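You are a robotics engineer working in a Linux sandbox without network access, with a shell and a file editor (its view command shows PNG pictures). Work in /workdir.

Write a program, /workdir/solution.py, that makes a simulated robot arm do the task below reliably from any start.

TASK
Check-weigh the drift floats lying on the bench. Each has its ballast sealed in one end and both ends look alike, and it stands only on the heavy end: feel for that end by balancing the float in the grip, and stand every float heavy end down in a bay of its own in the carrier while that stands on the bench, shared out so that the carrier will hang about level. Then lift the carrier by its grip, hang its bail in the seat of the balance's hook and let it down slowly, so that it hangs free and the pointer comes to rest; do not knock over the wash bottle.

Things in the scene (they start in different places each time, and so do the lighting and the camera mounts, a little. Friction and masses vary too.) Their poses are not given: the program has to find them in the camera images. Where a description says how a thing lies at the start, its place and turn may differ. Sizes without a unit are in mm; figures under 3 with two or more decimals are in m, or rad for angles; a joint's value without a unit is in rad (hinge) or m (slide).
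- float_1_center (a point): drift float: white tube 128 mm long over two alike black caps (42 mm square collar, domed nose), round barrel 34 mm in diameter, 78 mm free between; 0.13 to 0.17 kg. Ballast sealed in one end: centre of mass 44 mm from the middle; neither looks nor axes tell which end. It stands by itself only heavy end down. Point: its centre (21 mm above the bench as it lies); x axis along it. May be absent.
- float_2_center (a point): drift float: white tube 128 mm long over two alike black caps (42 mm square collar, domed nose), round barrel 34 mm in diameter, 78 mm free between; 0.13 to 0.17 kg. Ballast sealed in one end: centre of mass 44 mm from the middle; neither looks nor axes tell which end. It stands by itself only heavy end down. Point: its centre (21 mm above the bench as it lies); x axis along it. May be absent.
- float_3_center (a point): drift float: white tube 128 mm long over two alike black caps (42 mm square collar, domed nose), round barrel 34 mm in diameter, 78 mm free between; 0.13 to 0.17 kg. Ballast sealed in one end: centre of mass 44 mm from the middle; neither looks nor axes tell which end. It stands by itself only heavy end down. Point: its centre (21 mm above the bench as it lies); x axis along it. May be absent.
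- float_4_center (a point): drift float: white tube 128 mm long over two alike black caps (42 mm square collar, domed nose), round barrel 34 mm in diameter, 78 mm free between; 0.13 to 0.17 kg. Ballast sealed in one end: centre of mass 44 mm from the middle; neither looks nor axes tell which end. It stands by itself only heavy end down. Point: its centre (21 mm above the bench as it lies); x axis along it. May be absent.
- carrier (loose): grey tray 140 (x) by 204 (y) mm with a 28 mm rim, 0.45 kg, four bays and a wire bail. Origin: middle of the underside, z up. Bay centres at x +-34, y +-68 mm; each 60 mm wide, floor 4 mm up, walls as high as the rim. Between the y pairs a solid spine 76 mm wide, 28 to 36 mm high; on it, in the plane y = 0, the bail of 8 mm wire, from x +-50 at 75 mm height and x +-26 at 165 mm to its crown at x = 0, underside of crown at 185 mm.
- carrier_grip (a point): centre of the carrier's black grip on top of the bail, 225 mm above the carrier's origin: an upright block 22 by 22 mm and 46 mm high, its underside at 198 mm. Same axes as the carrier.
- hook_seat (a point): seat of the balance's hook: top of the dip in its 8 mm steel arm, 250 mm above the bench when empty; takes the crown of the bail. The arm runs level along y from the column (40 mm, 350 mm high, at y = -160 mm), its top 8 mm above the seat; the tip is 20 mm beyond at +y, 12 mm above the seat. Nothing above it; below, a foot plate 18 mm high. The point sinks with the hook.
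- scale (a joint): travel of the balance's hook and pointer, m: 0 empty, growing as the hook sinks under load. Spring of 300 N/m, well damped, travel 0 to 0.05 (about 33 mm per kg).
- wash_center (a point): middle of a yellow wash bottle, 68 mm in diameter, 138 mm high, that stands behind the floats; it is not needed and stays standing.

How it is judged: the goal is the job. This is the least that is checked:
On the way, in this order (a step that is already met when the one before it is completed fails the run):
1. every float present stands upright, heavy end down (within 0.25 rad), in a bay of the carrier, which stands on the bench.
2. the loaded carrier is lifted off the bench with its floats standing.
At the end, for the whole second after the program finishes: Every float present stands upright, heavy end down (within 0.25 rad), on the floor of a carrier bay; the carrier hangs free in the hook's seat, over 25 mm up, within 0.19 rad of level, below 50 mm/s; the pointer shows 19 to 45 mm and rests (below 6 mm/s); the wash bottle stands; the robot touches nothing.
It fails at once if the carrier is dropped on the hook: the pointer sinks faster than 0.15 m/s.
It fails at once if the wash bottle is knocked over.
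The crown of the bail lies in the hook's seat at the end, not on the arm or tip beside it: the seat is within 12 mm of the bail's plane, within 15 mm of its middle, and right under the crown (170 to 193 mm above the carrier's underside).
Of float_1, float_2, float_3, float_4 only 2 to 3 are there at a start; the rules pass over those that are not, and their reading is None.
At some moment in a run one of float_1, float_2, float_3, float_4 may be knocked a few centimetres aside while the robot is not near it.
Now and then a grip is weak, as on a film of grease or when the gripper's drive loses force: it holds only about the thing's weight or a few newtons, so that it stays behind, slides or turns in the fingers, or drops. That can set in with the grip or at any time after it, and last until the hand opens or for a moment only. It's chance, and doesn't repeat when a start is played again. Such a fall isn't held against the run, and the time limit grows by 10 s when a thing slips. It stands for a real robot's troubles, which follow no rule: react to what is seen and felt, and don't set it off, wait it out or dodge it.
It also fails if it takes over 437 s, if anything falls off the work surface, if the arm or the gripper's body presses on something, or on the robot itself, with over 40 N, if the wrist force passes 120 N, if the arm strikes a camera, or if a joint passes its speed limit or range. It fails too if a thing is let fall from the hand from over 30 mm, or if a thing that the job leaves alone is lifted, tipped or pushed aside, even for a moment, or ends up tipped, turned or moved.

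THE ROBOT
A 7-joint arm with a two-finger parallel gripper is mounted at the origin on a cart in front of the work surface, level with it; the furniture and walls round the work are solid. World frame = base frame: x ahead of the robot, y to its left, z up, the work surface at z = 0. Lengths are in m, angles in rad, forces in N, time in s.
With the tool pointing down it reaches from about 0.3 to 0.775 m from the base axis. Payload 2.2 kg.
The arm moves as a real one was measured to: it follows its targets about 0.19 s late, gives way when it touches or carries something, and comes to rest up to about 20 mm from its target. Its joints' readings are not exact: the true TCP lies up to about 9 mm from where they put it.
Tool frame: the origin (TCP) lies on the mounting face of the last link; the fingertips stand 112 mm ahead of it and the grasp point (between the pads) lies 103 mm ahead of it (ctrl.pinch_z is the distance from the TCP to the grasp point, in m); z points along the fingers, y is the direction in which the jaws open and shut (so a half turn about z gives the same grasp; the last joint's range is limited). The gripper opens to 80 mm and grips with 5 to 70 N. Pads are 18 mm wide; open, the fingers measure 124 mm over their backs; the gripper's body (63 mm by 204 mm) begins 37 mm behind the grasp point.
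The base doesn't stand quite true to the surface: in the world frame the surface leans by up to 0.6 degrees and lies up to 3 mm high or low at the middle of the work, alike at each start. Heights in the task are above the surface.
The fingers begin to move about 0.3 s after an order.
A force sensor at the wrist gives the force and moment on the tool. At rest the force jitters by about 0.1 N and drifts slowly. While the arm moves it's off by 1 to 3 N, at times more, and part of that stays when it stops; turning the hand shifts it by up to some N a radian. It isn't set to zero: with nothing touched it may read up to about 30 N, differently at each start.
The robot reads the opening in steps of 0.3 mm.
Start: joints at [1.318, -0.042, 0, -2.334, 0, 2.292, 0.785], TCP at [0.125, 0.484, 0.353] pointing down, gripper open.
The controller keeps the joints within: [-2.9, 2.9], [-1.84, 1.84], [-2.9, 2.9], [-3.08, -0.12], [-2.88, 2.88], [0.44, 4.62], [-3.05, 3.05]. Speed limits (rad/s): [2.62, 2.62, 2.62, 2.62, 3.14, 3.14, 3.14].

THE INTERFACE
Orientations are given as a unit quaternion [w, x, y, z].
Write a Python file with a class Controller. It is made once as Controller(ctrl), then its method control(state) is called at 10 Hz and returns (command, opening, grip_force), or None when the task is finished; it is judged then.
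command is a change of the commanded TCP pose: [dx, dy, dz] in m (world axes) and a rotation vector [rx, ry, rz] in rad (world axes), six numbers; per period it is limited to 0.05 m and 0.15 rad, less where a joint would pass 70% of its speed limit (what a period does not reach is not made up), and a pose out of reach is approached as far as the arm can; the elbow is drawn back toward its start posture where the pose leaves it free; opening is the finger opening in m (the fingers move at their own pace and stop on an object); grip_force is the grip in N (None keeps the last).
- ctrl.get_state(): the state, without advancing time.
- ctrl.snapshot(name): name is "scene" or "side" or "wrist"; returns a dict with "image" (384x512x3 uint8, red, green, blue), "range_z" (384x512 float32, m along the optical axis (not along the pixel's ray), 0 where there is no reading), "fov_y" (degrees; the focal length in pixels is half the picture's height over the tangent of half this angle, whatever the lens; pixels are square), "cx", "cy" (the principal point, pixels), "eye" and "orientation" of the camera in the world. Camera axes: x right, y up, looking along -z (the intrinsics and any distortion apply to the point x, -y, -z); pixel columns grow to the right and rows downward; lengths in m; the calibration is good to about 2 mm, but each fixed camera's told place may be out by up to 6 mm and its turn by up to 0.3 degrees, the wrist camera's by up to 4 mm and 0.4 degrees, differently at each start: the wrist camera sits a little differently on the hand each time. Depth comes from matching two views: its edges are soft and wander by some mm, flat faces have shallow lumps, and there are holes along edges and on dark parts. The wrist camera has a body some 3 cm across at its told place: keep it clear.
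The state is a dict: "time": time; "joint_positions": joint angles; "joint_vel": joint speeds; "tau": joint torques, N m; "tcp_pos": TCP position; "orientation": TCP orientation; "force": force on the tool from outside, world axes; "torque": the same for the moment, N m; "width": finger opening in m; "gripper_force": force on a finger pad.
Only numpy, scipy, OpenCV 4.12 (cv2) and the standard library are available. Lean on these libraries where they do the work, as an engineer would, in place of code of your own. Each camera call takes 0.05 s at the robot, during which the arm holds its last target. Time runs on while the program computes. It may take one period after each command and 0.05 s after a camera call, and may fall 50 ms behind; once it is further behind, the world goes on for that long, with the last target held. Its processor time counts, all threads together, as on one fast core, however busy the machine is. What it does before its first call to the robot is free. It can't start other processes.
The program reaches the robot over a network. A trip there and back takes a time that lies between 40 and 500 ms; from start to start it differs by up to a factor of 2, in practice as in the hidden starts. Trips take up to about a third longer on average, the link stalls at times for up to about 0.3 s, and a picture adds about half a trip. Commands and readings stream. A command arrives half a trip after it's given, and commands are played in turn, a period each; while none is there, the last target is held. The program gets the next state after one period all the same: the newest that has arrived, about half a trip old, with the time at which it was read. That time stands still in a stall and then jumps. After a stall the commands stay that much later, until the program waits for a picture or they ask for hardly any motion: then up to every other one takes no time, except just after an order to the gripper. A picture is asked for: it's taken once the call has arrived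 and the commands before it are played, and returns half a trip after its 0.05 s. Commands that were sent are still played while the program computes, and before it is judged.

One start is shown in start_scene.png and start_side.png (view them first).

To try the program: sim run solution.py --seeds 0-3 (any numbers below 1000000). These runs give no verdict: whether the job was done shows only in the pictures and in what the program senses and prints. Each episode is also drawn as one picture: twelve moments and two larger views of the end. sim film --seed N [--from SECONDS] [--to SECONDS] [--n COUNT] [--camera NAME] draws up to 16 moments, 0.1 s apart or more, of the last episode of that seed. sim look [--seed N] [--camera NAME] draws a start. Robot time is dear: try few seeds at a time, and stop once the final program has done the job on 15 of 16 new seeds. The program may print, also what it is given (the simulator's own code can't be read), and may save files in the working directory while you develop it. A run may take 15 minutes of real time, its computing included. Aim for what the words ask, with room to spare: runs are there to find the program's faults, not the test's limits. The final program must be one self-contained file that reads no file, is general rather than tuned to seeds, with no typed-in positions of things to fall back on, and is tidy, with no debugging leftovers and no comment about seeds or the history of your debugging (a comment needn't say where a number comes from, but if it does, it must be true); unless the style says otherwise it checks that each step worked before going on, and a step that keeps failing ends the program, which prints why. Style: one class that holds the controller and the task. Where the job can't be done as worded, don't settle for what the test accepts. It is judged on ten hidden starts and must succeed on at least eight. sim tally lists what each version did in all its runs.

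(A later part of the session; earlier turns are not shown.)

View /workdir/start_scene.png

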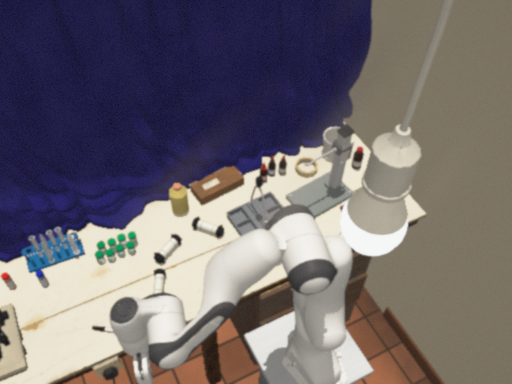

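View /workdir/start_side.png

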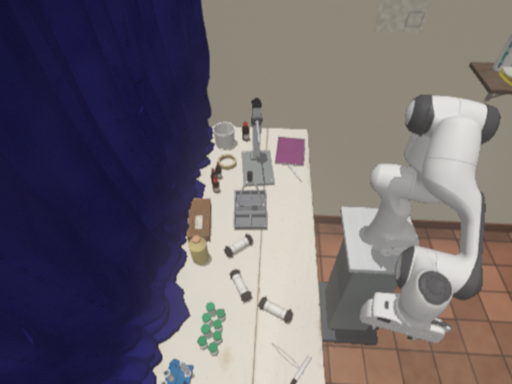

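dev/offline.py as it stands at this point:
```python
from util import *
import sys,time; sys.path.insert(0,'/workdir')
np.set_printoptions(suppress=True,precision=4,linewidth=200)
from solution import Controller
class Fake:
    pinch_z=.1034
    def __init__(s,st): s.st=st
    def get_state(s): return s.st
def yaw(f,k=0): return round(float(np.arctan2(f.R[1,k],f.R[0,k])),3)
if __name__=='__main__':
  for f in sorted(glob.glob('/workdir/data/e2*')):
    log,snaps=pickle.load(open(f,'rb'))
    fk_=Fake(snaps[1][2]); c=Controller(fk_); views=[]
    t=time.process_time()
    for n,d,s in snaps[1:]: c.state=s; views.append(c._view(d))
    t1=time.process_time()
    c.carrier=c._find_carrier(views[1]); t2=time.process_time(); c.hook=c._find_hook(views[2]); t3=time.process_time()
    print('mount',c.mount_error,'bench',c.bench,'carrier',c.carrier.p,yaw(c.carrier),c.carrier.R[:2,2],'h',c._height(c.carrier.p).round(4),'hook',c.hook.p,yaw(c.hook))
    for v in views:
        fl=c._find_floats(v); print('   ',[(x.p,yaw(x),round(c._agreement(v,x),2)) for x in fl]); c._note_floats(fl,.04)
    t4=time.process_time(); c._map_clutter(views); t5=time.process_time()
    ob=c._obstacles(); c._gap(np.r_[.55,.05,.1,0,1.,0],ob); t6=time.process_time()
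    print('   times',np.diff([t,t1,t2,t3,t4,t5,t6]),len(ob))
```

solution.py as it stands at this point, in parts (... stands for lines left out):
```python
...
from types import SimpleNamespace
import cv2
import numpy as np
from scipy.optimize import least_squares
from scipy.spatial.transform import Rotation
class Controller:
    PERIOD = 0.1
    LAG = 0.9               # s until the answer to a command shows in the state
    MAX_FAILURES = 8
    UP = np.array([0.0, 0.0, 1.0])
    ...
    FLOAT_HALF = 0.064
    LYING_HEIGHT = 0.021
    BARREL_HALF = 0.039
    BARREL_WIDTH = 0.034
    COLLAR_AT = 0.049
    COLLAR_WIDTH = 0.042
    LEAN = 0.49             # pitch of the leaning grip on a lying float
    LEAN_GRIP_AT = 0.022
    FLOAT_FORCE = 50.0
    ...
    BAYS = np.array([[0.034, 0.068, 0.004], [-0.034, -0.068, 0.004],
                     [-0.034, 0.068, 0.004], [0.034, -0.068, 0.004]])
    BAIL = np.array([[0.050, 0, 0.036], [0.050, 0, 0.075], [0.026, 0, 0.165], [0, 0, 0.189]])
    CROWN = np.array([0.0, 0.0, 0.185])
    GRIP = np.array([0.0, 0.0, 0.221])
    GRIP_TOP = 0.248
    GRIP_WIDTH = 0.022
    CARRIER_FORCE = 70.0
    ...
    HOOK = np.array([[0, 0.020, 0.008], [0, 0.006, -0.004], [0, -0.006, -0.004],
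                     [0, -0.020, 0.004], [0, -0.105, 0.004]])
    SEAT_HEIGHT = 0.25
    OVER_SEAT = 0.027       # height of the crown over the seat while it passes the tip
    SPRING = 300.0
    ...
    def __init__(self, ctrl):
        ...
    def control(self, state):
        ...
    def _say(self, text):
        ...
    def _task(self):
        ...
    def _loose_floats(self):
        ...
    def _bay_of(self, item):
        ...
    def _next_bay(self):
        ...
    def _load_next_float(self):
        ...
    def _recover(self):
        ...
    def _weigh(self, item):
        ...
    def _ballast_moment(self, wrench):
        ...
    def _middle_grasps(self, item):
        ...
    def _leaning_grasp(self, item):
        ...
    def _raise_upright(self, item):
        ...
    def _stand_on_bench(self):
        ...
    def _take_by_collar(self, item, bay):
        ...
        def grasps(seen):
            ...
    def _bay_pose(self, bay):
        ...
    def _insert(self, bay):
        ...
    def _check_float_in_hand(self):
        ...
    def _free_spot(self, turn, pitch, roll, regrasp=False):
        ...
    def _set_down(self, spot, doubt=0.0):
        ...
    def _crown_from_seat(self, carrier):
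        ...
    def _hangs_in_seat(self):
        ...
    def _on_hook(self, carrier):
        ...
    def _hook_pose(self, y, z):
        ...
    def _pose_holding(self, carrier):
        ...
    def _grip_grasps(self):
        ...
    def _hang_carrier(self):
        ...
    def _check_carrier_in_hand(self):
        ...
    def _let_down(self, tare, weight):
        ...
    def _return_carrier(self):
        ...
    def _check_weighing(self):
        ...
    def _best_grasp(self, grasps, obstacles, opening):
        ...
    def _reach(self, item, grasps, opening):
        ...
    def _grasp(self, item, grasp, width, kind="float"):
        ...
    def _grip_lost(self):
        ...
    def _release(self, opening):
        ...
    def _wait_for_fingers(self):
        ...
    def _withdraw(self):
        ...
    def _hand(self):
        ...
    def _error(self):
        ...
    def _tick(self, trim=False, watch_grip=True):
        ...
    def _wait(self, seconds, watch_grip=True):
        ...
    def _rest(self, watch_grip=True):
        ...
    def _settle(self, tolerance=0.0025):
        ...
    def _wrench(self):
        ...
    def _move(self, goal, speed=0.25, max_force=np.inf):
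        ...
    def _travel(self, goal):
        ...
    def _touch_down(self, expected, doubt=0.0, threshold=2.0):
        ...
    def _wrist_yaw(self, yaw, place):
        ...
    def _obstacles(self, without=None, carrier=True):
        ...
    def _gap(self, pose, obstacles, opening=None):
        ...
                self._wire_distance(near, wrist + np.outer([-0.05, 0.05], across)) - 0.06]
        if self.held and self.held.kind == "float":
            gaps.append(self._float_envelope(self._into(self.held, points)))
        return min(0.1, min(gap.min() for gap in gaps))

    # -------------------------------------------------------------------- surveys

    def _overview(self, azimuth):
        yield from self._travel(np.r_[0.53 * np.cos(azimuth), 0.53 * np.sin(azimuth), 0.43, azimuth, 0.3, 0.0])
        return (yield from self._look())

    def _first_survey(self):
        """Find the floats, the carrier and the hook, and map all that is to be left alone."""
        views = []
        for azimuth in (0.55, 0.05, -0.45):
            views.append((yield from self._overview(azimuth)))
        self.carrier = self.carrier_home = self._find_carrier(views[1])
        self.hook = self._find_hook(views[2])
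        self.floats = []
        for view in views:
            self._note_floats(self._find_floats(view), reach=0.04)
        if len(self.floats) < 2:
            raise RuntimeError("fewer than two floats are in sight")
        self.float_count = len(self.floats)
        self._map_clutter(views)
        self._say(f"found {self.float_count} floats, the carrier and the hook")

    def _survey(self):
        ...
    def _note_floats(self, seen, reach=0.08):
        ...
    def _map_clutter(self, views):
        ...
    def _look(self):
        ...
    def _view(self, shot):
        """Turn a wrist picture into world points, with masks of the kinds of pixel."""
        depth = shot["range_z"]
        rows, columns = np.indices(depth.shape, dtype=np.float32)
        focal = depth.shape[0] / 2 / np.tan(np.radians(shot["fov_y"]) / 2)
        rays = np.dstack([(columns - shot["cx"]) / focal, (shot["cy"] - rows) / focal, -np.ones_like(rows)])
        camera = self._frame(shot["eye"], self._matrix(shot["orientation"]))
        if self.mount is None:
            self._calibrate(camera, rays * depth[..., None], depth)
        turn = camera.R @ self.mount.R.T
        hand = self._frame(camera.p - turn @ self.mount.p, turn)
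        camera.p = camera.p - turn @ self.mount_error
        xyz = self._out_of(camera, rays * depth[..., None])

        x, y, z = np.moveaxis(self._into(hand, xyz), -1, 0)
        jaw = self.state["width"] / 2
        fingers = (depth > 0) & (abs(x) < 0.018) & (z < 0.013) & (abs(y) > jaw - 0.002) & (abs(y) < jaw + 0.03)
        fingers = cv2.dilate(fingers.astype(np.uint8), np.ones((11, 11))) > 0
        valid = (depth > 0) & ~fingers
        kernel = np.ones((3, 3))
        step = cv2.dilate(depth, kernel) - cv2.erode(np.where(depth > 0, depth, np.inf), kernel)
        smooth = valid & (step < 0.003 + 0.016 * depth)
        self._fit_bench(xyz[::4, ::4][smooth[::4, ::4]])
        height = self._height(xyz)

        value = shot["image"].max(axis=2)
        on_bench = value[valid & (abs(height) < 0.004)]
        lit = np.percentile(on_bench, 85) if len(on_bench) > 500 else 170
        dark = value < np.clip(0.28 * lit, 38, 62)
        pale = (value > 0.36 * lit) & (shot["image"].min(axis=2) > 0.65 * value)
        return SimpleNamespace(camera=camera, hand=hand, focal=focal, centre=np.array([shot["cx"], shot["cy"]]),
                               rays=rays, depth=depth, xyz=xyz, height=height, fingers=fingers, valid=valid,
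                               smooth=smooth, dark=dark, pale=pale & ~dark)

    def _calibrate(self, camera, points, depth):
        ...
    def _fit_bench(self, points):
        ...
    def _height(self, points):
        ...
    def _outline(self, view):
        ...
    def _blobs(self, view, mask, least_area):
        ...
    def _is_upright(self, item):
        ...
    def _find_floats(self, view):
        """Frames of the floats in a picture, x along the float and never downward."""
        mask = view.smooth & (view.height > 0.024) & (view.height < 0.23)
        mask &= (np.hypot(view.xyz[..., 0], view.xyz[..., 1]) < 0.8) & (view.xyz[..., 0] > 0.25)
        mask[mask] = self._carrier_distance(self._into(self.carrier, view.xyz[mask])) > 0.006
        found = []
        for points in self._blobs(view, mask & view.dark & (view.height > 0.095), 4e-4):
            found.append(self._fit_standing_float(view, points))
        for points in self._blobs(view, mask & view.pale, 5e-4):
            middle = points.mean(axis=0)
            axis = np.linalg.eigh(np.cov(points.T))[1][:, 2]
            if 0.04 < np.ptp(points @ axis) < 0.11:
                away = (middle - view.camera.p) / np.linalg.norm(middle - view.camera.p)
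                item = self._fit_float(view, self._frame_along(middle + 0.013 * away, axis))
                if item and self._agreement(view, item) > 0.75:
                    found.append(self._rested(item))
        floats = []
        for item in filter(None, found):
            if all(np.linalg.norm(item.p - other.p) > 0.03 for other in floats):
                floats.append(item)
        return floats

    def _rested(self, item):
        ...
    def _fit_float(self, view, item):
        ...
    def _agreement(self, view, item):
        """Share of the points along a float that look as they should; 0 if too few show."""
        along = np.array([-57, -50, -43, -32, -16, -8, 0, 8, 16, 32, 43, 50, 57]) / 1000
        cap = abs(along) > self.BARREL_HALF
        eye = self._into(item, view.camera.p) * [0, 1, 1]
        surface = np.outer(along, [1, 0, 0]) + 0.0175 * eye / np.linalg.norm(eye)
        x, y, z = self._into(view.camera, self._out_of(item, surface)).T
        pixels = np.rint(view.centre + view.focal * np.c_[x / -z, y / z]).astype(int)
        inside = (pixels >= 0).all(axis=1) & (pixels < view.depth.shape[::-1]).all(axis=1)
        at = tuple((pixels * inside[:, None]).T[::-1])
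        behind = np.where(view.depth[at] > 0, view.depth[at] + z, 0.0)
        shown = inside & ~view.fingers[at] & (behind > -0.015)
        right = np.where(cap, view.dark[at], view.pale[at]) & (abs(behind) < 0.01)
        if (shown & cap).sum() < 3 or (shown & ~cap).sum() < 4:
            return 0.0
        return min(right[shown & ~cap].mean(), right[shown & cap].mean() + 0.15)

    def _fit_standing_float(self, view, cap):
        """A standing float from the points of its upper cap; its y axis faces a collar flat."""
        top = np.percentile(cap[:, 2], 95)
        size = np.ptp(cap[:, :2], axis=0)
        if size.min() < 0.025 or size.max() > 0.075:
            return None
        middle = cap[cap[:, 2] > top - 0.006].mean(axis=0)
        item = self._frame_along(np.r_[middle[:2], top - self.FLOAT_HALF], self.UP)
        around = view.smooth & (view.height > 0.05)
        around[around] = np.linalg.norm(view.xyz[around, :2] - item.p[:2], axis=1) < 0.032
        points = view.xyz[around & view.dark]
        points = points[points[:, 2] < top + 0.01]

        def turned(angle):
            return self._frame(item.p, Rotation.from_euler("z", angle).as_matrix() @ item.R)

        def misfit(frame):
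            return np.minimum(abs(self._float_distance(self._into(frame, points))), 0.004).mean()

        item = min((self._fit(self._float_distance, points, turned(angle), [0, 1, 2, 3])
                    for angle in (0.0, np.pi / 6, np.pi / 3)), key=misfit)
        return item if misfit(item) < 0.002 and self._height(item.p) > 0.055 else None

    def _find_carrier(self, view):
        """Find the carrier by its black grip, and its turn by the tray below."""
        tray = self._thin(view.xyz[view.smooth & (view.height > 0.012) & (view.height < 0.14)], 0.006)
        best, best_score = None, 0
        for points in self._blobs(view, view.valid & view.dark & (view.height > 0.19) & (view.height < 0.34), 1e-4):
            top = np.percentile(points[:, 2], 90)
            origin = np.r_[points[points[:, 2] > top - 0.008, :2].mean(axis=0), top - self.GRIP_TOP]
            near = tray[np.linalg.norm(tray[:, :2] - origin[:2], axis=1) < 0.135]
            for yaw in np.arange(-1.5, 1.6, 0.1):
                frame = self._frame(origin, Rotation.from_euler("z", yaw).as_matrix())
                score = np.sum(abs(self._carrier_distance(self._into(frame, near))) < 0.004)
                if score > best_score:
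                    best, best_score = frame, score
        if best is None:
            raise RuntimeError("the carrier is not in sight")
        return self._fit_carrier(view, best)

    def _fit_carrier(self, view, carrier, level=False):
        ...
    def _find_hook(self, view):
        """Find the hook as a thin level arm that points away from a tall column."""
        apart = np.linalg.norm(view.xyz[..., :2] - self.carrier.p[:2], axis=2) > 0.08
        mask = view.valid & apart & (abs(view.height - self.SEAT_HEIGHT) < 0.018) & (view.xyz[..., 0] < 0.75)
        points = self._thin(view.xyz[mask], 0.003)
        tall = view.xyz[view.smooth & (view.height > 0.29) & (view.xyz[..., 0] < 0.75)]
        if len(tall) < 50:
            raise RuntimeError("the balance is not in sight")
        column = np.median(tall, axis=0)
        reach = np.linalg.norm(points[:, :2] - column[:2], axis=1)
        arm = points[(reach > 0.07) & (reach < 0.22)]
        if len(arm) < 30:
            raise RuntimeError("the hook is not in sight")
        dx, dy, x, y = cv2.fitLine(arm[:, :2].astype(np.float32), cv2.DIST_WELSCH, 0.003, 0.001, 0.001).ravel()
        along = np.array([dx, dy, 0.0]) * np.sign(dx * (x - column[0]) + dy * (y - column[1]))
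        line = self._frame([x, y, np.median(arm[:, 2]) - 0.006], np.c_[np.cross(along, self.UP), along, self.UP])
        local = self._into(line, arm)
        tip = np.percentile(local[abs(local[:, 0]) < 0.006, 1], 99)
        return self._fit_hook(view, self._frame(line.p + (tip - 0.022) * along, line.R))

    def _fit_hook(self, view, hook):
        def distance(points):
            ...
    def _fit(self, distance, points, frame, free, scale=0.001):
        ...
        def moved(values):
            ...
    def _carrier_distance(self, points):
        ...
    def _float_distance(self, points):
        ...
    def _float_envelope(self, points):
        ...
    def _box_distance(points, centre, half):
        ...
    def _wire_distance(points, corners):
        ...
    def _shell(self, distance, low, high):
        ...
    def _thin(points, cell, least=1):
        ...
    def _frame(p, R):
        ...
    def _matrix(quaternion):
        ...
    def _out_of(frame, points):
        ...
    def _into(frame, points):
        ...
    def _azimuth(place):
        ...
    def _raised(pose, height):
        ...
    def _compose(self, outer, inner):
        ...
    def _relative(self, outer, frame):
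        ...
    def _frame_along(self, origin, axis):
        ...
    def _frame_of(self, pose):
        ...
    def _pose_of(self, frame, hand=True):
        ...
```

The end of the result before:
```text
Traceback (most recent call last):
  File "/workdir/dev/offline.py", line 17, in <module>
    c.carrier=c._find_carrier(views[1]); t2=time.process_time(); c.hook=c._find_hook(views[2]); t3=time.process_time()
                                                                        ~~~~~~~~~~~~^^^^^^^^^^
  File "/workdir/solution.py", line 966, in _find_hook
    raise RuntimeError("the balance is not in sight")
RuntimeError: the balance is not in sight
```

```bash
cd /workdir; python3 - <<'EOF'
s=open('solution.py').read()
s=s.replace('''    def _overview(self, azimuth):
        yield from self._travel(np.r_[0.53 * np.cos(azimuth), 0.53 * np.sin(azimuth), 0.43, azimuth, 0.3, 0.0])
''','''    def _overview(self, azimuth, radius=0.53, height=0.43):
        yield from self._travel(np.r_[radius * np.cos(azimuth), radius * np.sin(azimuth), height, azimuth, 0.3, 0.0])
''')
s=s.replace('''        for azimuth in (0.55, 0.05, -0.45):
            views.append((yield from self._overview(azimuth)))
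''','''        for azimuth, radius, height in ((0.55, 0.53, 0.43), (-0.02, 0.55, 0.47), (-0.56, 0.62, 0.49)):
            views.append((yield from self._overview(azimuth, radius, height)))
''')
s=s.replace("(view.height > 0.29) & (view.xyz","(view.height > 0.27) & (view.xyz")
open('solution.py','w').write(s)
EOF
cd dev; sed -i 's/c.hook=c._find_hook(views\[2\]); t3=time.process_time()/c.hook=c._frame([0,0,0],np.eye(3))\n    try: c.hook=c._find_hook(views[2])\n    except RuntimeError as e: print(e)\n    t3=time.process_time()/' offline.py;  OMP_NUM_THREADS=1 python3 offline.py; wc ../solution.py
```

```text
mount [-0.0007 -0.0017 -0.0008] bench [ 0.0081 -0.0112 -0.0036] carrier [ 0.6189 -0.09    0.0007] 0.334 [-0.0122  0.0067] h -0.0017 hook [ 0.5919 -0.3228  0.2552] -0.109
    [(array([0.5175, 0.3567, 0.0176]), -1.046, np.float64(0.82)), (array([0.4344, 0.2832, 0.0177]), -1.682, np.float64(1.0))]
    [(array([0.4298, 0.1083, 0.0196]), 0.128, np.float64(1.0)), (array([0.4365, 0.2795, 0.0178]), -1.686, np.float64(1.0))]
    []
   times [0.1172 0.1958 0.0368 0.2094 0.1066 0.0026] 6765
mount [ 0.001   0.0013 -0.0012] bench [ 0.0077 -0.0094 -0.004 ] carrier [ 0.5741 -0.0125 -0.0015] -0.057 [-0.0194 -0.004 ] h -0.0021 hook [ 0.5599 -0.3237  0.2548] 0.104
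    [(array([0.542 , 0.2746, 0.0186]), -1.935, np.float64(0.98)), (array([0.4065, 0.1432, 0.0188]), -1.053, np.float64(1.0))]
    [(array([0.5447, 0.2711, 0.0187]), -1.924, np.float64(1.0)), (array([0.4094, 0.1398, 0.0188]), -1.032, np.float64(0.82))]
    []
   times [0.1034 0.1678 0.0477 0.2354 0.0901 0.0035] 6101
mount [0.0011 0.0011 0.0026] bench [ 0.0076 -0.0119 -0.0042] carrier [ 0.6144 -0.0792  0.0008] -0.111 [-0.0285  0.0028] h -0.0007 hook [ 0.5451 -0.3186  0.2621] 0.13
    [(array([0.5374, 0.3684, 0.0166]), -2.001, np.float64(0.82))]
    [(array([0.5981, 0.1053, 0.0202]), 0.196, np.float64(0.98))]
    []
   times [0.1145 0.1841 0.0471 0.1993 0.0594 0.0021] 6203
mount [-0.0025  0.0014  0.0004] bench [ 0.0095 -0.0147 -0.0073] carrier [ 0.5906 -0.1208  0.0004] -0.078 [-0.0149  0.0087] h 0.0003 hook [ 0.5492 -0.2948  0.2543] 0.07
    [(array([0.5246, 0.1753, 0.0161]), -0.438, np.float64(0.98)), (array([0.4144, 0.1288, 0.0157]), -0.092, np.float64(1.0))]
    [(array([0.5277, 0.1718, 0.0162]), -0.447, np.float64(1.0)), (array([0.4182, 0.1253, 0.0158]), -0.118, np.float64(1.0))]
    []
   times [0.1008 0.1726 0.038  0.3077 0.0615 0.0021] 6221
mount [0.0033 0.0021 0.0014] bench [ 0.0098 -0.0119 -0.0046] carrier [ 0.5955 -0.0376  0.0003] -0.19 [-0.0133  0.0123] h -0.0013 hook [ 0.5547 -0.3193  0.2551] 0.073
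    [(array([0.5518, 0.3824, 0.0172]), -1.002, np.float64(0.98)), (array([0.5235, 0.1912, 0.0192]), -1.763, np.float64(1.0)), (array([0.4296, 0.0884, 0.0195]), -0.442, np.float64(1.0))]
    [(array([0.5271, 0.1872, 0.0193]), -1.755, np.float64(0.98)), (array([0.4323, 0.0848, 0.0196]), -0.471, np.float64(1.0))]
    []
   times [0.0994 0.2063 0.0401 0.2002 0.0749 0.0024] 6570
mount [ 0.0011  0.0023 -0.0027] bench [ 0.0074 -0.0106 -0.0016] carrier [ 0.5755 -0.0887  0.0017] -0.075 [-0.026   0.0067] h -0.0019 hook [ 0.5529 -0.2693  0.2553] 0.064
    [(array([0.5777, 0.2936, 0.0206]), 0.221, np.float64(1.0)), (array([0.465 , 0.3733, 0.0189]), -1.732, np.float64(1.0)), (array([0.4626, 0.1567, 0.0212]), -2.098, np.float64(1.0))]
    [(array([0.5799, 0.2891, 0.0206]), 0.228, np.float64(1.0)), (array([0.4638, 0.1519, 0.0212]), -2.098, np.float64(1.0))]
    []
   times [0.098  0.2022 0.0363 0.2567 0.0829 0.0021] 6747
 1092  5941 55020 ../solution.py
```

```bash
cd /workdir/dev; cat > v11.py <<'EOF'
from offline import *
ims=[]
for f in sorted(glob.glob('/workdir/data/e2*'))[:3]:
    log,snaps=pickle.load(open(f,'rb'))
    c=Controller(Fake(snaps[1][2])); views=[]
    for n,d,s in snaps[1:]: c.state=s; views.append(c._view(d))
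    c.carrier=c._find_carrier(views[1]); h=c._find_hook(views[2]); v=views[2]
    im=np.zeros((300,1024,3),np.uint8)
    for m,col in((v.valid,(0,0,255)),(v.smooth,(255,255,255))):
        L=c._into(h,v.xyz[m]); L=L[(abs(L[:,0])<.02)&(abs(L[:,2])<.025)&(abs(L[:,1]+.04)<.1)]
        im[np.clip(130-L[:,2]*5000,0,299).astype(int),np.clip(300-L[:,1]*5000,0,1023).astype(int)]=col
    for p in c.HOOK: cv2.circle(im,(int(300-p[1]*5000),int(130-p[2]*5000)),20,(0,255,0))
    k=[]
    for v in views[:2]:
        a=np.zeros((384,512,3),np.uint8); a[v.pale&(v.height>.024)&v.smooth]=255; a[v.dark]=(0,0,255); a[v.fingers]=(255,0,0); a[~v.smooth&v.valid]=(0,100,0); k.append(a)
    ims.append(np.hstack([np.vstack([im,np.zeros((84,1024,3),np.uint8)]),*k]))
cv2.imwrite('/workdir/pics/a.png',np.vstack(ims))
EOF
python3 v11.py
```

View /workdir/pics/a.png

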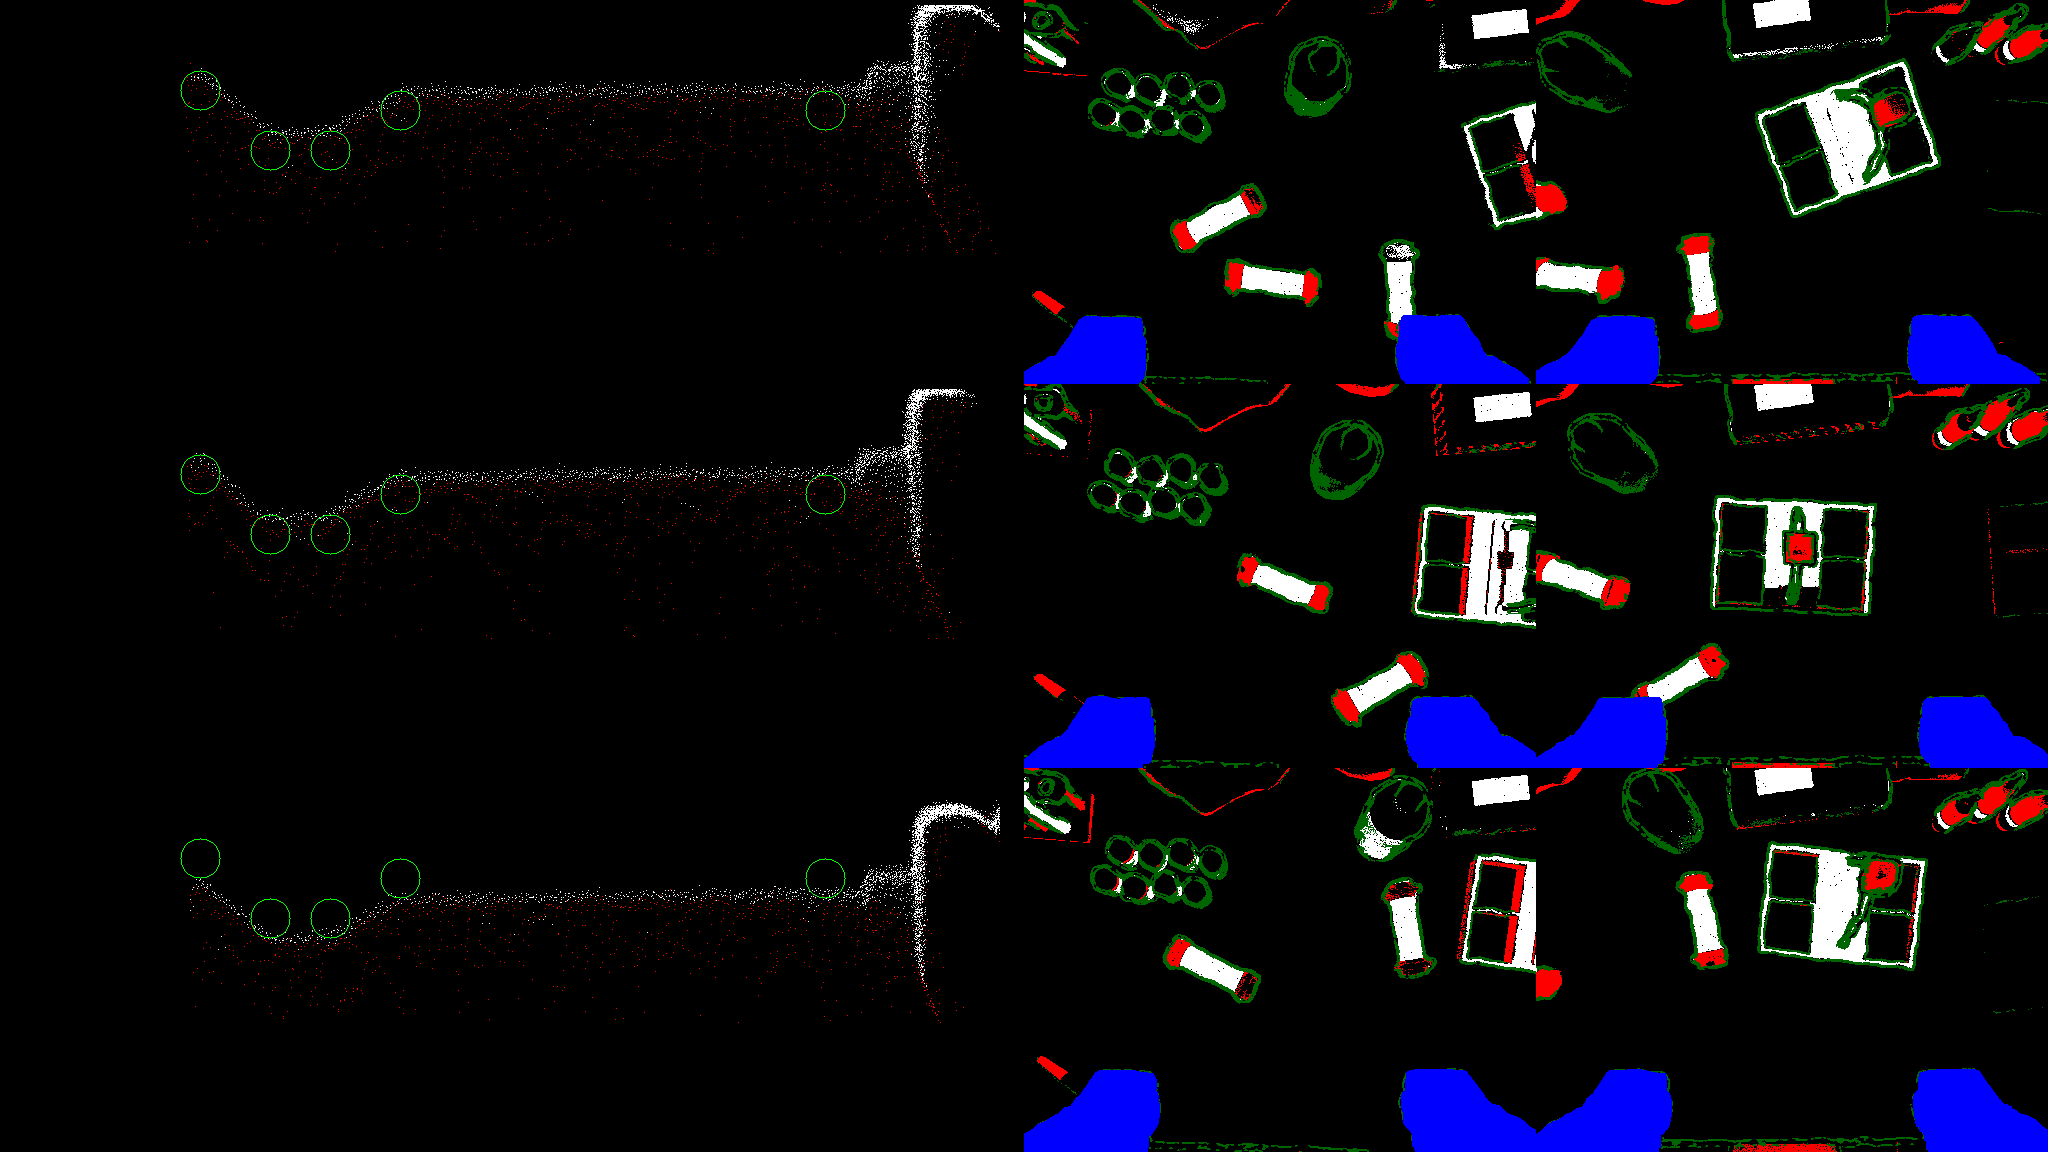

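```bash
cd /workdir/dev; cat > v12.py <<'EOF'
from offline import *
for f in sorted(glob.glob('/workdir/data/e2*'))+sorted(glob.glob('/workdir/data/e3*')):
    log,snaps=pickle.load(open(f,'rb'))
    c=Controller(Fake(snaps[0 if 'e3' in f else 1][2])); c.carrier=c._frame([2,2,2],np.eye(3))
    for n,d,s in snaps:
        if n!='wrist': continue
        c.state=s; v=c._view(d); V=d['image'].max(2); lit=np.percentile(V[v.valid&(abs(v.height)<.004)],85)
        for x in c._find_floats(v):
            L=c._into(x,v.xyz); r=np.hypot(L[...,1],L[...,2]); m=v.smooth&(r<.022)&(v.height>.028)
            g=lambda k,p: np.round(np.percentile(V[m&k],p)/lit,2) if (m&k).sum()>10 else ''
            print(lit,'barrel',g(abs(L[...,0])<.036,[2,10,50]),'caps',g((L[...,0]>.043)&(L[...,0]<.06),[50,80,95]),g((-L[...,0]>.043)&(-L[...,0]<.06),[50,80,95]))
EOF
python3 v12.py
```

```text
174.0 barrel [0.66 0.73 0.89] caps [0.28 0.29 0.3 ] [0.14 0.16 0.18]
174.0 barrel [0.44 0.51 0.56] caps [0.13 0.15 0.16] [0.21 0.22 0.24]
181.0 barrel [0.42 0.48 0.55] caps [0.14 0.16 0.18] [0.1  0.12 0.14]
181.0 barrel [0.61 0.7  0.86] caps [0.14 0.15 0.17] 
181.0 barrel [0.45 0.49 0.94] caps [0.18 0.23 0.32] [0.12 0.13 0.15]
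181.0 barrel [0.4  0.46 0.87] caps [0.19 0.23 0.27] [0.12 0.13 0.15]
184.0 barrel [0.64 0.72 0.92] caps [0.14 0.18 0.26] [0.17 0.21 0.29]
184.0 barrel [0.66 0.76 0.93] caps [0.18 0.24 0.29] [0.11 0.14 0.21]
153.0 barrel [0.74 0.86 1.01] caps [0.23 0.25 0.27] [0.29 0.31 0.32]
162.0 barrel [0.71 0.83 1.01] caps [0.2  0.22 0.24] [0.25 0.27 0.3 ]
157.0 barrel [0.69 0.8  0.98] caps [0.15 0.17 0.2 ] [0.15 0.18 0.29]
157.0 barrel [0.5  0.57 0.94] caps [0.11 0.13 0.15] [0.14 0.17 0.21]
178.0 barrel [0.45 0.57 0.93] caps [0.16 0.21 0.27] [0.16 0.2  0.24]
178.0 barrel [0.48 0.59 0.92] caps [0.16 0.21 0.26] [0.15 0.2  0.24]
178.0 barrel [0.55 0.64 0.83] caps [0.19 0.22 0.29] [0.13 0.15 0.16]
178.0 barrel [0.71 0.88 1.01] caps [0.17 0.21 0.25] [0.17 0.22 0.26]
178.0 barrel [0.68 0.79 0.99] caps [0.16 0.21 0.26] [0.16 0.19 0.24]
180.0 barrel [0.51 0.66 0.96] caps [0.12 0.15 0.17] [0.16 0.22 0.29]
180.0 barrel [0.51 0.6  0.74] caps [0.12 0.14 0.17] [0.12 0.16 0.19]
142.0 barrel [0.75 0.86 1.01] caps [0.17 0.2  0.23] [0.17 0.2  0.23]
142.0 barrel [0.71 0.8  0.99] caps [0.18 0.2  0.24] [0.16 0.2  0.24]
142.0 barrel [0.74 0.84 0.99] caps [0.18 0.21 0.24] [0.17 0.21 0.25]
148.0 barrel [0.65 0.76 0.97] caps [0.17 0.22 0.29] [0.16 0.2  0.23]
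148.0 barrel [0.71 0.81 0.99] caps [0.16 0.2  0.22] [0.16 0.19 0.22]
141.0 barrel [0.5  0.56 0.94] caps  [0.14 0.18 0.27]
154.0 barrel [0.5  0.55 0.92] caps [0.14 0.18 0.23] 
154.0 barrel [0.3  0.5  0.55] caps [0.11 0.13 0.15] 
218.0 barrel [0.41 0.56 0.62] caps [0.11 0.12 0.13] [0.13 0.16 0.17]
218.0 barrel [0.67 0.96 1.05] caps [0.11 0.14 0.16] [0.13 0.14 0.17]
202.0 barrel [0.49 0.56 0.86] caps [0.14 0.18 0.3 ] [0.15 0.21 0.25]
205.0 barrel [0.48 0.57 0.9 ] caps [0.15 0.19 0.3 ] 
167.0 barrel [0.48 0.57 0.92] caps [0.14 0.17 0.19] [0.16 0.21 0.29]
167.0 barrel [0.48 0.57 0.92] caps [0.14 0.17 0.2 ] [0.14 0.2  0.29]
171.0 barrel [0.5  0.59 0.92] caps [0.14 0.18 0.2 ] [0.15 0.19 0.29]
163.0 barrel [0.46 0.58 0.94] caps [0.15 0.18 0.26] [0.16 0.22 0.26]
163.0 barrel [0.45 0.54 0.95] caps [0.15 0.21 0.28] [0.12 0.16 0.22]
162.0 barrel [0.48 0.59 0.96] caps [0.14 0.19 0.27] [0.17 0.23 0.26]
162.0 barrel [0.46 0.55 0.96] caps [0.15 0.21 0.28] [0.11 0.15 0.22]
216.0 barrel [0.46 0.55 0.89] caps [0.16 0.22 0.25] [0.15 0.19 0.28]
```

```bash
cd /workdir; python3 - <<'EOF'
s=open('solution.py').read()
def rep(a,b):
    global s
    assert s.count(a)==1,(s.count(a),a); s=s.replace(a,b)
rep('''        lit = np.percentile(on_bench, 85) if len(on_bench) > 500 else 170
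        dark = value < np.clip(0.28 * lit, 38, 62)
        pale = (value > 0.36 * lit) & (shot["image"].min(axis=2) > 0.65 * value)
''','''        lit = max(125, np.percentile(on_bench, 85)) if len(on_bench) > 500 else 170
        dark = value < 0.39 * lit
        pale = ~dark & (shot["image"].min(axis=2) > 0.65 * value)
''')
rep("pale=pale & ~dark)","pale=pale)")
rep("return min(right[shown & ~cap].mean(), right[shown & cap].mean() + 0.15)","return min(right[shown & ~cap].mean(), right[shown & cap].mean() + 0.3)")
rep("self._blobs(view, mask & view.dark & (view.height > 0.095), 4e-4)","self._blobs(view, mask & (view.dark | view.pale) & (view.height > 0.104), 4e-4)")
rep('''        around = view.smooth & (view.height > 0.05)
        around[around] = np.linalg.norm(view.xyz[around, :2] - item.p[:2], axis=1) < 0.032
        points = view.xyz[around & view.dark]
        points = points[points[:, 2] < top + 0.01]
''','''        around = view.smooth & (abs(view.xyz[..., 2] - top + 0.012) < 0.018)
        around[around] = np.linalg.norm(view.xyz[around, :2] - item.p[:2], axis=1) < 0.032
        points = view.xyz[around]
        if view.dark[around].mean() < 0.3:
            return None
''')
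rep("view.valid & view.dark & (view.height > 0.19) & (view.height < 0.34), 1e-4","view.smooth & (view.height > 0.22) & (view.height < 0.34), 1e-4")
rep('"""Find the carrier by its black grip,','"""Find the carrier by the top of its grip,')
rep('''        line = self._frame([x, y, np.median(arm[:, 2]) - 0.006], np.c_[np.cross(along, self.UP), along, self.UP])
''','''        level = self.bench @ [x, y, 1] + self.SEAT_HEIGHT - 0.002
        line = self._frame([x, y, level], np.c_[np.cross(along, self.UP), along, self.UP])
''')
open('solution.py','w').write(s)
EOF
cat > dev/tail.py <<'EOF'

import pickle as _pk, time as _tm, traceback as _tb, sys as _sys
np.set_printoptions(suppress=True,precision=4,linewidth=200)
_Base=Controller
class Controller(_Base):
    def __init__(s,ctrl):
        s.L=[]; s.S=[]; s.tag='%d'%(_tm.time()*1000%1e8); super().__init__(ctrl); print('tag',s.tag)
    def control(s,st):
        try: r=super().control(st)
        except Exception: _tb.print_exc(file=_sys.stdout); r=None
        s.L.append((st,s.pose.copy(),s.bias.copy()))
        if r is None or len(s.L)%300==0: s.dump()
        if r is None:
            q=np.array([l[0]['joint_positions'] for l in s.L]); print('qmin',q.min(0).round(2),'qmax',q.max(0).round(2),'maxbias',np.abs([l[2] for l in s.L]).max(0).round(3))
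        return r
    def dump(s):
        with open('/workdir/data/r_%s.pkl'%s.tag,'ab') as f: _pk.dump((s.L[getattr(s,'n',0):],s.S),f)
        s.n=len(s.L); s.S=[]
    def _view(s,shot):
        fr=_sys._getframe(2); nm=fr.f_code.co_name
        s.S.append((nm,shot,s.state,dict(held=s.held and dict(p=s.held.p.copy(),R=s.held.R.copy()),carrier=s.carrier,hook=s.hook)))
        return super()._view(shot)
    def _settle(s,*a):
        t=s.state['time']; yield from super()._settle(*a)
        if VERBOSE: s._say('  settle %s %.1fs err %s q %s'%(_sys._getframe(1).f_code.co_name,s.state['time']-t,s._error(),s.state['joint_positions'].round(2)))
    def _touch_down(s,*a,**k):
        r=yield from super()._touch_down(*a,**k); s._say('  touch %.4f err %s'%(r,s._error()[:2])); return r
    def _ballast_moment(s,w):
        m=super()._ballast_moment(w); s._say('  moment %.3f fz %.2f'%(m,w[2])); return m
    def _grasp(s,item,g,*a):
        yield from super()._grasp(item,g,*a)
        if VERBOSE: s._say('  grasp %s w %.4f f %.0f held %s %s'%(g,s.state['width'],s.state['gripper_force'],s.held.p,s.held.R[:,0]))
    def _outline(s,v):
        o=super()._outline(v); h=s.held.outline
        if h is not None: s._say('  outline %d %d iou %.3f'%(h.sum(),o.sum(),(o&h).sum()/max(1,(o|h).sum())))
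        return o
    def _fit_carrier(s,v,c,**k):
        r=super()._fit_carrier(v,c,**k)
        if VERBOSE: s._say('  carrier %s %s d %s ypr %s'%(_sys._getframe(1).f_code.co_name,r.p,r.p-c.p,s._pose_of(r,hand=False)[3:]))
        return r
    def _fit_hook(s,v,c):
        r=super()._fit_hook(v,c)
        if VERBOSE: s._say('  hook %s d %s h %.4f'%(r.p,r.p-c.p,s._height(r.p)))
        return r
    def _survey(s):
        yield from super()._survey()
        if VERBOSE: s._say('  survey %s'%[(s._bay_of(f),s._into(s.carrier,f.p).round(3)) for f in s.floats])
    def _let_down(s,t,w):
        s._say('  let down weight %.2f'%w); yield from super()._let_down(t,w)
EOF
cat > dev/run.sh <<'EOF'
#!/bin/bash
cd /workdir; (cat solution.py; echo "VERBOSE=${V:-1}"; cat dev/tail.py; [ -n "$X" ] && cat $X) > dev/traced.py; sim run dev/traced.py --seeds $1
EOF
chmod +x dev/run.sh; cd dev; OMP_NUM_THREADS=1 python3 offline.py | grep mount; ./run.sh 2
```

```text
mount [-0.0007 -0.0017 -0.0008] bench [ 0.0081 -0.0112 -0.0036] carrier [ 0.6189 -0.09    0.0007] 0.334 [-0.0122  0.0067] h -0.0017 hook [ 0.5919 -0.3228  0.2552] -0.108
mount [ 0.001   0.0013 -0.0012] bench [ 0.0077 -0.0094 -0.004 ] carrier [ 0.5741 -0.0125 -0.0015] -0.057 [-0.0194 -0.004 ] h -0.0021 hook [ 0.5599 -0.3237  0.2548] 0.104
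mount [0.0011 0.0011 0.0026] bench [ 0.0076 -0.0119 -0.0042] carrier [ 0.6182 -0.08    0.0039] -0.119 [-0.0133  0.0302] h 0.0023 hook [ 0.5463 -0.3186  0.2546] 0.107
mount [-0.0025  0.0014  0.0004] bench [ 0.0095 -0.0147 -0.0073] carrier [ 0.5906 -0.1208  0.0004] -0.078 [-0.0149  0.0087] h 0.0003 hook [ 0.5493 -0.2948  0.2543] 0.07
mount [0.0033 0.0021 0.0014] bench [ 0.0098 -0.0119 -0.0046] carrier [ 0.5955 -0.0376  0.0003] -0.19 [-0.0133  0.0123] h -0.0013 hook [ 0.5547 -0.3193  0.2551] 0.073
mount [ 0.0011  0.0023 -0.0027] bench [ 0.0074 -0.0106 -0.0016] carrier [ 0.5757 -0.0887  0.0019] -0.076 [-0.0302  0.0073] h -0.0017 hook [ 0.5529 -0.2693  0.2553] 0.064
seed 2: ran (231.21 s, 0.28 s of it while the program computed)
  peaks (forces smoothed over 0.04 s; joint_speed as a share of its limit): {'wrist_N': 9.25, 'joint_speed': 0.65}
  printed:
    tag 17862130
    [  8.4 s]   carrier _find_carrier [ 0.5897 -0.1211 -0.0002] d [ 0.0026 -0.0058  0.0012] ypr [-0.0762  0.0187 -0.0101]
    [  8.4 s]   hook [ 0.5509 -0.2941  0.2536] d [-0.0026 -0.003   0.0035] h 0.2520
    [  8.4 s] found 2 floats, the carrier and the hook
    [ 15.4 s]   settle _reach 2.1s err [ 0.0007 -0.0003 -0.0012  0.001  -0.0001  0.0035] q [ 0.26  0.49  0.05 -2.2  -0.07  2.69  1.6 ]
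    [ 19.2 s]   settle _grasp 2.0s err [ 0.0003 -0.0005 -0.0005  0.001   0.0001  0.0031] q [ 0.3   0.57  0.02 -2.18 -0.05  2.76  1.59]
    [ 20.6 s]   grasp [ 0.5245  0.1735  0.02   -0.4394  0.0101  0.    ] w 0.0331 f 50 held [0.0002 0.     0.0005] [ 1.     -0.0032 -0.0069]
    [ 23.9 s]   moment 0.064 fz -1.33
    [ 25.1 s] ballast moment +0.064 N m
    [ 35.5 s]   settle _set_down 4.1s err [-0.0009 -0.0003 -0.0002  0.0016  0.0005 -0.0002] q [ 0.45  0.48  0.08 -2.29 -0.11  2.78 -2.28]
    [ 40.5 s]   touch 0.0009 err [0.0037 0.0021]
    [ 42.4 s]   moment 0.090 fz -1.51
    [ 52.1 s]   settle _reach 2.4s err [-0.0012 -0.0007  0.001  -0.0058  0.0102 -0.0002] q [ 0.6   0.67 -0.06 -1.8   0.04  2.    0.76]
    [ 54.2 s]   settle _grasp 0.9s err [ 0.0003  0.0003 -0.0014  0.001   0.0004 -0.0003] q [ 0.57  0.74 -0.03 -1.77  0.02  2.03  0.77]
    [ 55.6 s]   grasp [ 0.4686  0.2841  0.0211  0.5422 -0.4792  0.    ] w 0.0331 f 50 held [-0.0175  0.      0.0131] [ 0.8822  0.0004 -0.4708]
    [ 63.7 s]   settle _set_down 1.0s err [-0.0001 -0.0012  0.0046  0.0127 -0.0168  0.0036] q [ 0.62  0.73 -0.06 -2.56  0.    4.34  0.83]
    [ 66.6 s]   touch 0.0018 err [-0.0006 -0.0006]
    [ 80.9 s]   settle _reach 4.2s err [-0.0011  0.0001  0.0011  0.0062  0.0039 -0.0011] q [ 0.58  0.24 -0.02 -2.29 -0.21  2.51 -0.58]
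    [ 85.4 s]   settle _grasp 3.3s err [-0.0006 -0.0001 -0.0001 -0.0011  0.0074 -0.0016] q [ 0.61  0.31 -0.05 -2.3  -0.21  2.6  -0.57]
    [ 86.8 s]   grasp [ 0.4525  0.273   0.1097  2.0995 -0.12    0.    ] w 0.0416 f 50 held [0.006  0.     0.0468] [-0.1227  0.0072 -0.9924]
    [ 91.4 s]   carrier _insert [ 0.5903 -0.1192  0.0013] d [0.0006 0.0019 0.0015] ypr [-0.0713  0.0187 -0.0102]
    [ 95.1 s]   settle _insert 2.0s err [-0.0012 -0.0001 -0.      0.0003  0.0096  0.0063] q [ 0.05  0.47 -0.12 -1.9  -0.1   2.37 -0.69]
    [ 99.3 s]   touch 0.0007 err [-0.0001  0.0003]
    [101.9 s] float set into bay 1
    [105.7 s]   carrier _find_carrier [ 0.5906 -0.1215 -0.0019] d [ 0.0036 -0.003  -0.0012] ypr [-0.0528  0.0188 -0.0226]
    [108.7 s]   survey [(0, array([0.038, 0.066, 0.072])), (None, array([-0.216,  0.266,  0.03 ]))]
    [115.8 s]   settle _reach 3.3s err [-0.0008 -0.001  -0.0004  0.0007  0.0003  0.0066] q [ 0.33  0.26  0.04 -2.65 -0.07  2.91  1.49]
    [119.7 s]   settle _grasp 2.1s err [ 0.     -0.0002 -0.0005 -0.0018  0.0009  0.0024] q [ 0.37  0.37  0.01 -2.62 -0.05  3.    1.47]
    [121.0 s]   grasp [ 0.3887  0.1566  0.019  -0.2595  0.0089  0.    ] w 0.0331 f 50 held [-0.      0.      0.0005] [ 1.     -0.0006 -0.0049]
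    [124.3 s]   moment -0.062 fz -1.27
    [125.4 s] ballast moment -0.062 N m
    [128.7 s]   settle _set_down 1.1s err [ 0.0006 -0.001   0.0023 -0.0096 -0.0024  0.0075] q [ 0.29  0.35  0.07 -2.56 -0.06  2.91  0.84]
    [132.2 s]   touch -0.0002 err [-0.0003 -0.0004]
    [134.2 s]   moment -0.076 fz -1.52
    [138.9 s]   settle _reach 1.1s err [-0.0013  0.0007  0.0008  0.0094  0.0091 -0.0011] q [ 0.36  0.48  0.02 -2.15 -0.02  2.15  0.8 ]
    [141.1 s]   settle _grasp 0.9s err [-0.001   0.0007 -0.0002  0.0075  0.0083 -0.0005] q [ 0.36  0.56  0.02 -2.13 -0.02  2.21  0.8 ]
    [142.4 s]   grasp [ 0.43    0.1682  0.021   0.3775 -0.4783  0.    ] w 0.0331 f 50 held [-0.0191  0.      0.0126] [ 0.8847  0.0009 -0.4661]
    [153.9 s]   outline 25423 27034 iou 0.893
    [153.9 s]   carrier _insert [ 0.5894 -0.1199  0.0071] d [-0.0012  0.0016  0.009 ] ypr [-0.0766  0.0194 -0.0222]
    [158.7 s]   settle _insert 3.2s err [-0.0015  0.0005  0.0013 -0.0007  0.0056  0.0003] q [-0.71  0.68  0.24 -2.43 -0.38  4.13  0.65]
    [164.0 s]   touch -0.0050 err [-0.0005  0.0002]
    [169.5 s] float set into bay 2
    [171.8 s]   carrier _find_carrier [ 0.5906 -0.1206 -0.0008] d [ 0.0033 -0.0026  0.0001] ypr [-0.0515  0.0001 -0.0146]
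    [171.8 s]   survey [(0, array([0.038, 0.067, 0.072])), (1, array([-0.034, -0.067,  0.07 ]))]
    [174.5 s]   hook [ 0.5505 -0.2925  0.2548] d [-0.0004  0.0016  0.0012] h 0.2526
    [176.8 s]   carrier _hang_carrier [ 0.5878 -0.1214 -0.0025] d [-0.0028 -0.0007 -0.0016] ypr [-0.0739  0.0115 -0.0243]
    [180.8 s]   settle _hang_carrier 3.1s err [ 0.001   0.0001 -0.0018 -0.0005  0.0012  0.0003] q [-0.18  0.2  -0.01 -1.98 -0.02  2.2   0.68]
    [184.9 s]   settle _grasp 2.1s err [-0.0007  0.0003  0.0011  0.0007 -0.0009  0.0002] q [-0.18  0.27 -0.01 -2.02 -0.03  2.3   0.69]
    [186.4 s]   grasp [ 0.5857 -0.1158  0.2184 -0.0739  0.0115 -0.0243] w 0.0216 f 70 held [-0.0007 -0.0011  0.22  ] [ 1.      0.0003 -0.0002]
    [189.1 s]   carrier _check_carrier_in_hand [ 0.5882 -0.12    0.0186] d [-0.0008  0.0014  0.0038] ypr [-0.0771  0.0133 -0.0206]
    [195.2 s]   settle _hang_carrier 4.3s err [ 0.0011 -0.0009 -0.0009 -0.0061 -0.0042 -0.0002] q [-0.37  0.14 -0.03 -1.93 -0.    2.07  0.33]
    [196.4 s]   carrier _check_carrier_in_hand [ 0.5448 -0.2252  0.097 ] d [ 0.0002 -0.0001  0.0001] ypr [ 0.0672 -0.0018  0.0024]
    [200.2 s]   carrier _check_carrier_in_hand [ 0.5469 -0.2886  0.0935] d [ 0.0003 -0.0002  0.0002] ypr [ 0.0611  0.0051 -0.007 ]
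    [204.7 s]   settle _hang_carrier 3.4s err [-0.0001 -0.0003  0.0001 -0.0028  0.0011  0.0001] q [-0.47  0.25 -0.02 -1.82 -0.    2.07  0.24]
    [204.7 s]   let down weight 7.47
    [223.8 s]   carrier _check_weighing [ 0.5509 -0.3017  0.0427] d [-0.002  -0.0079 -0.0016] ypr [ 0.0489 -0.0063 -0.0387]
    [225.0 s]   carrier _check_weighing [ 0.5502 -0.3012  0.0426] d [-0.0007  0.0005 -0.0002] ypr [ 0.0527 -0.0121 -0.0323]
    [226.2 s]   carrier _check_weighing [ 0.5512 -0.2996  0.0425] d [ 0.0009  0.0017 -0.0001] ypr [ 0.0485 -0.0049 -0.0287]
    [227.4 s]   carrier _check_weighing [ 0.5509 -0.3004  0.0425] d [-0.0002 -0.0009 -0.    ] ypr [ 0.0282 -0.0087 -0.0324]
    [228.4 s]   carrier _check_weighing [ 0.5528 -0.3003  0.0427] d [0.0018 0.0002 0.0002] ypr [ 0.0187  0.0004 -0.029 ]
    [229.5 s]   carrier _check_weighing [ 0.5511 -0.3005  0.0424] d [-0.0016 -0.0002 -0.0002] ypr [ 0.0467 -0.0062 -0.029 ]
    [229.5 s] done: 2 floats, hook down by 27 mm, tilt 0.03 rad
    qmin [-0.79 -0.33 -0.38 -2.94 -0.71  1.92 -2.34] qmax [ 1.32  0.81  0.39 -1.71  0.27  4.5   1.6 ] maxbias [0.011 0.006 0.031 0.025 0.107 0.021]
seed 2 drawn, picture: /workdir/pics/film_9_2.png
1 run
```

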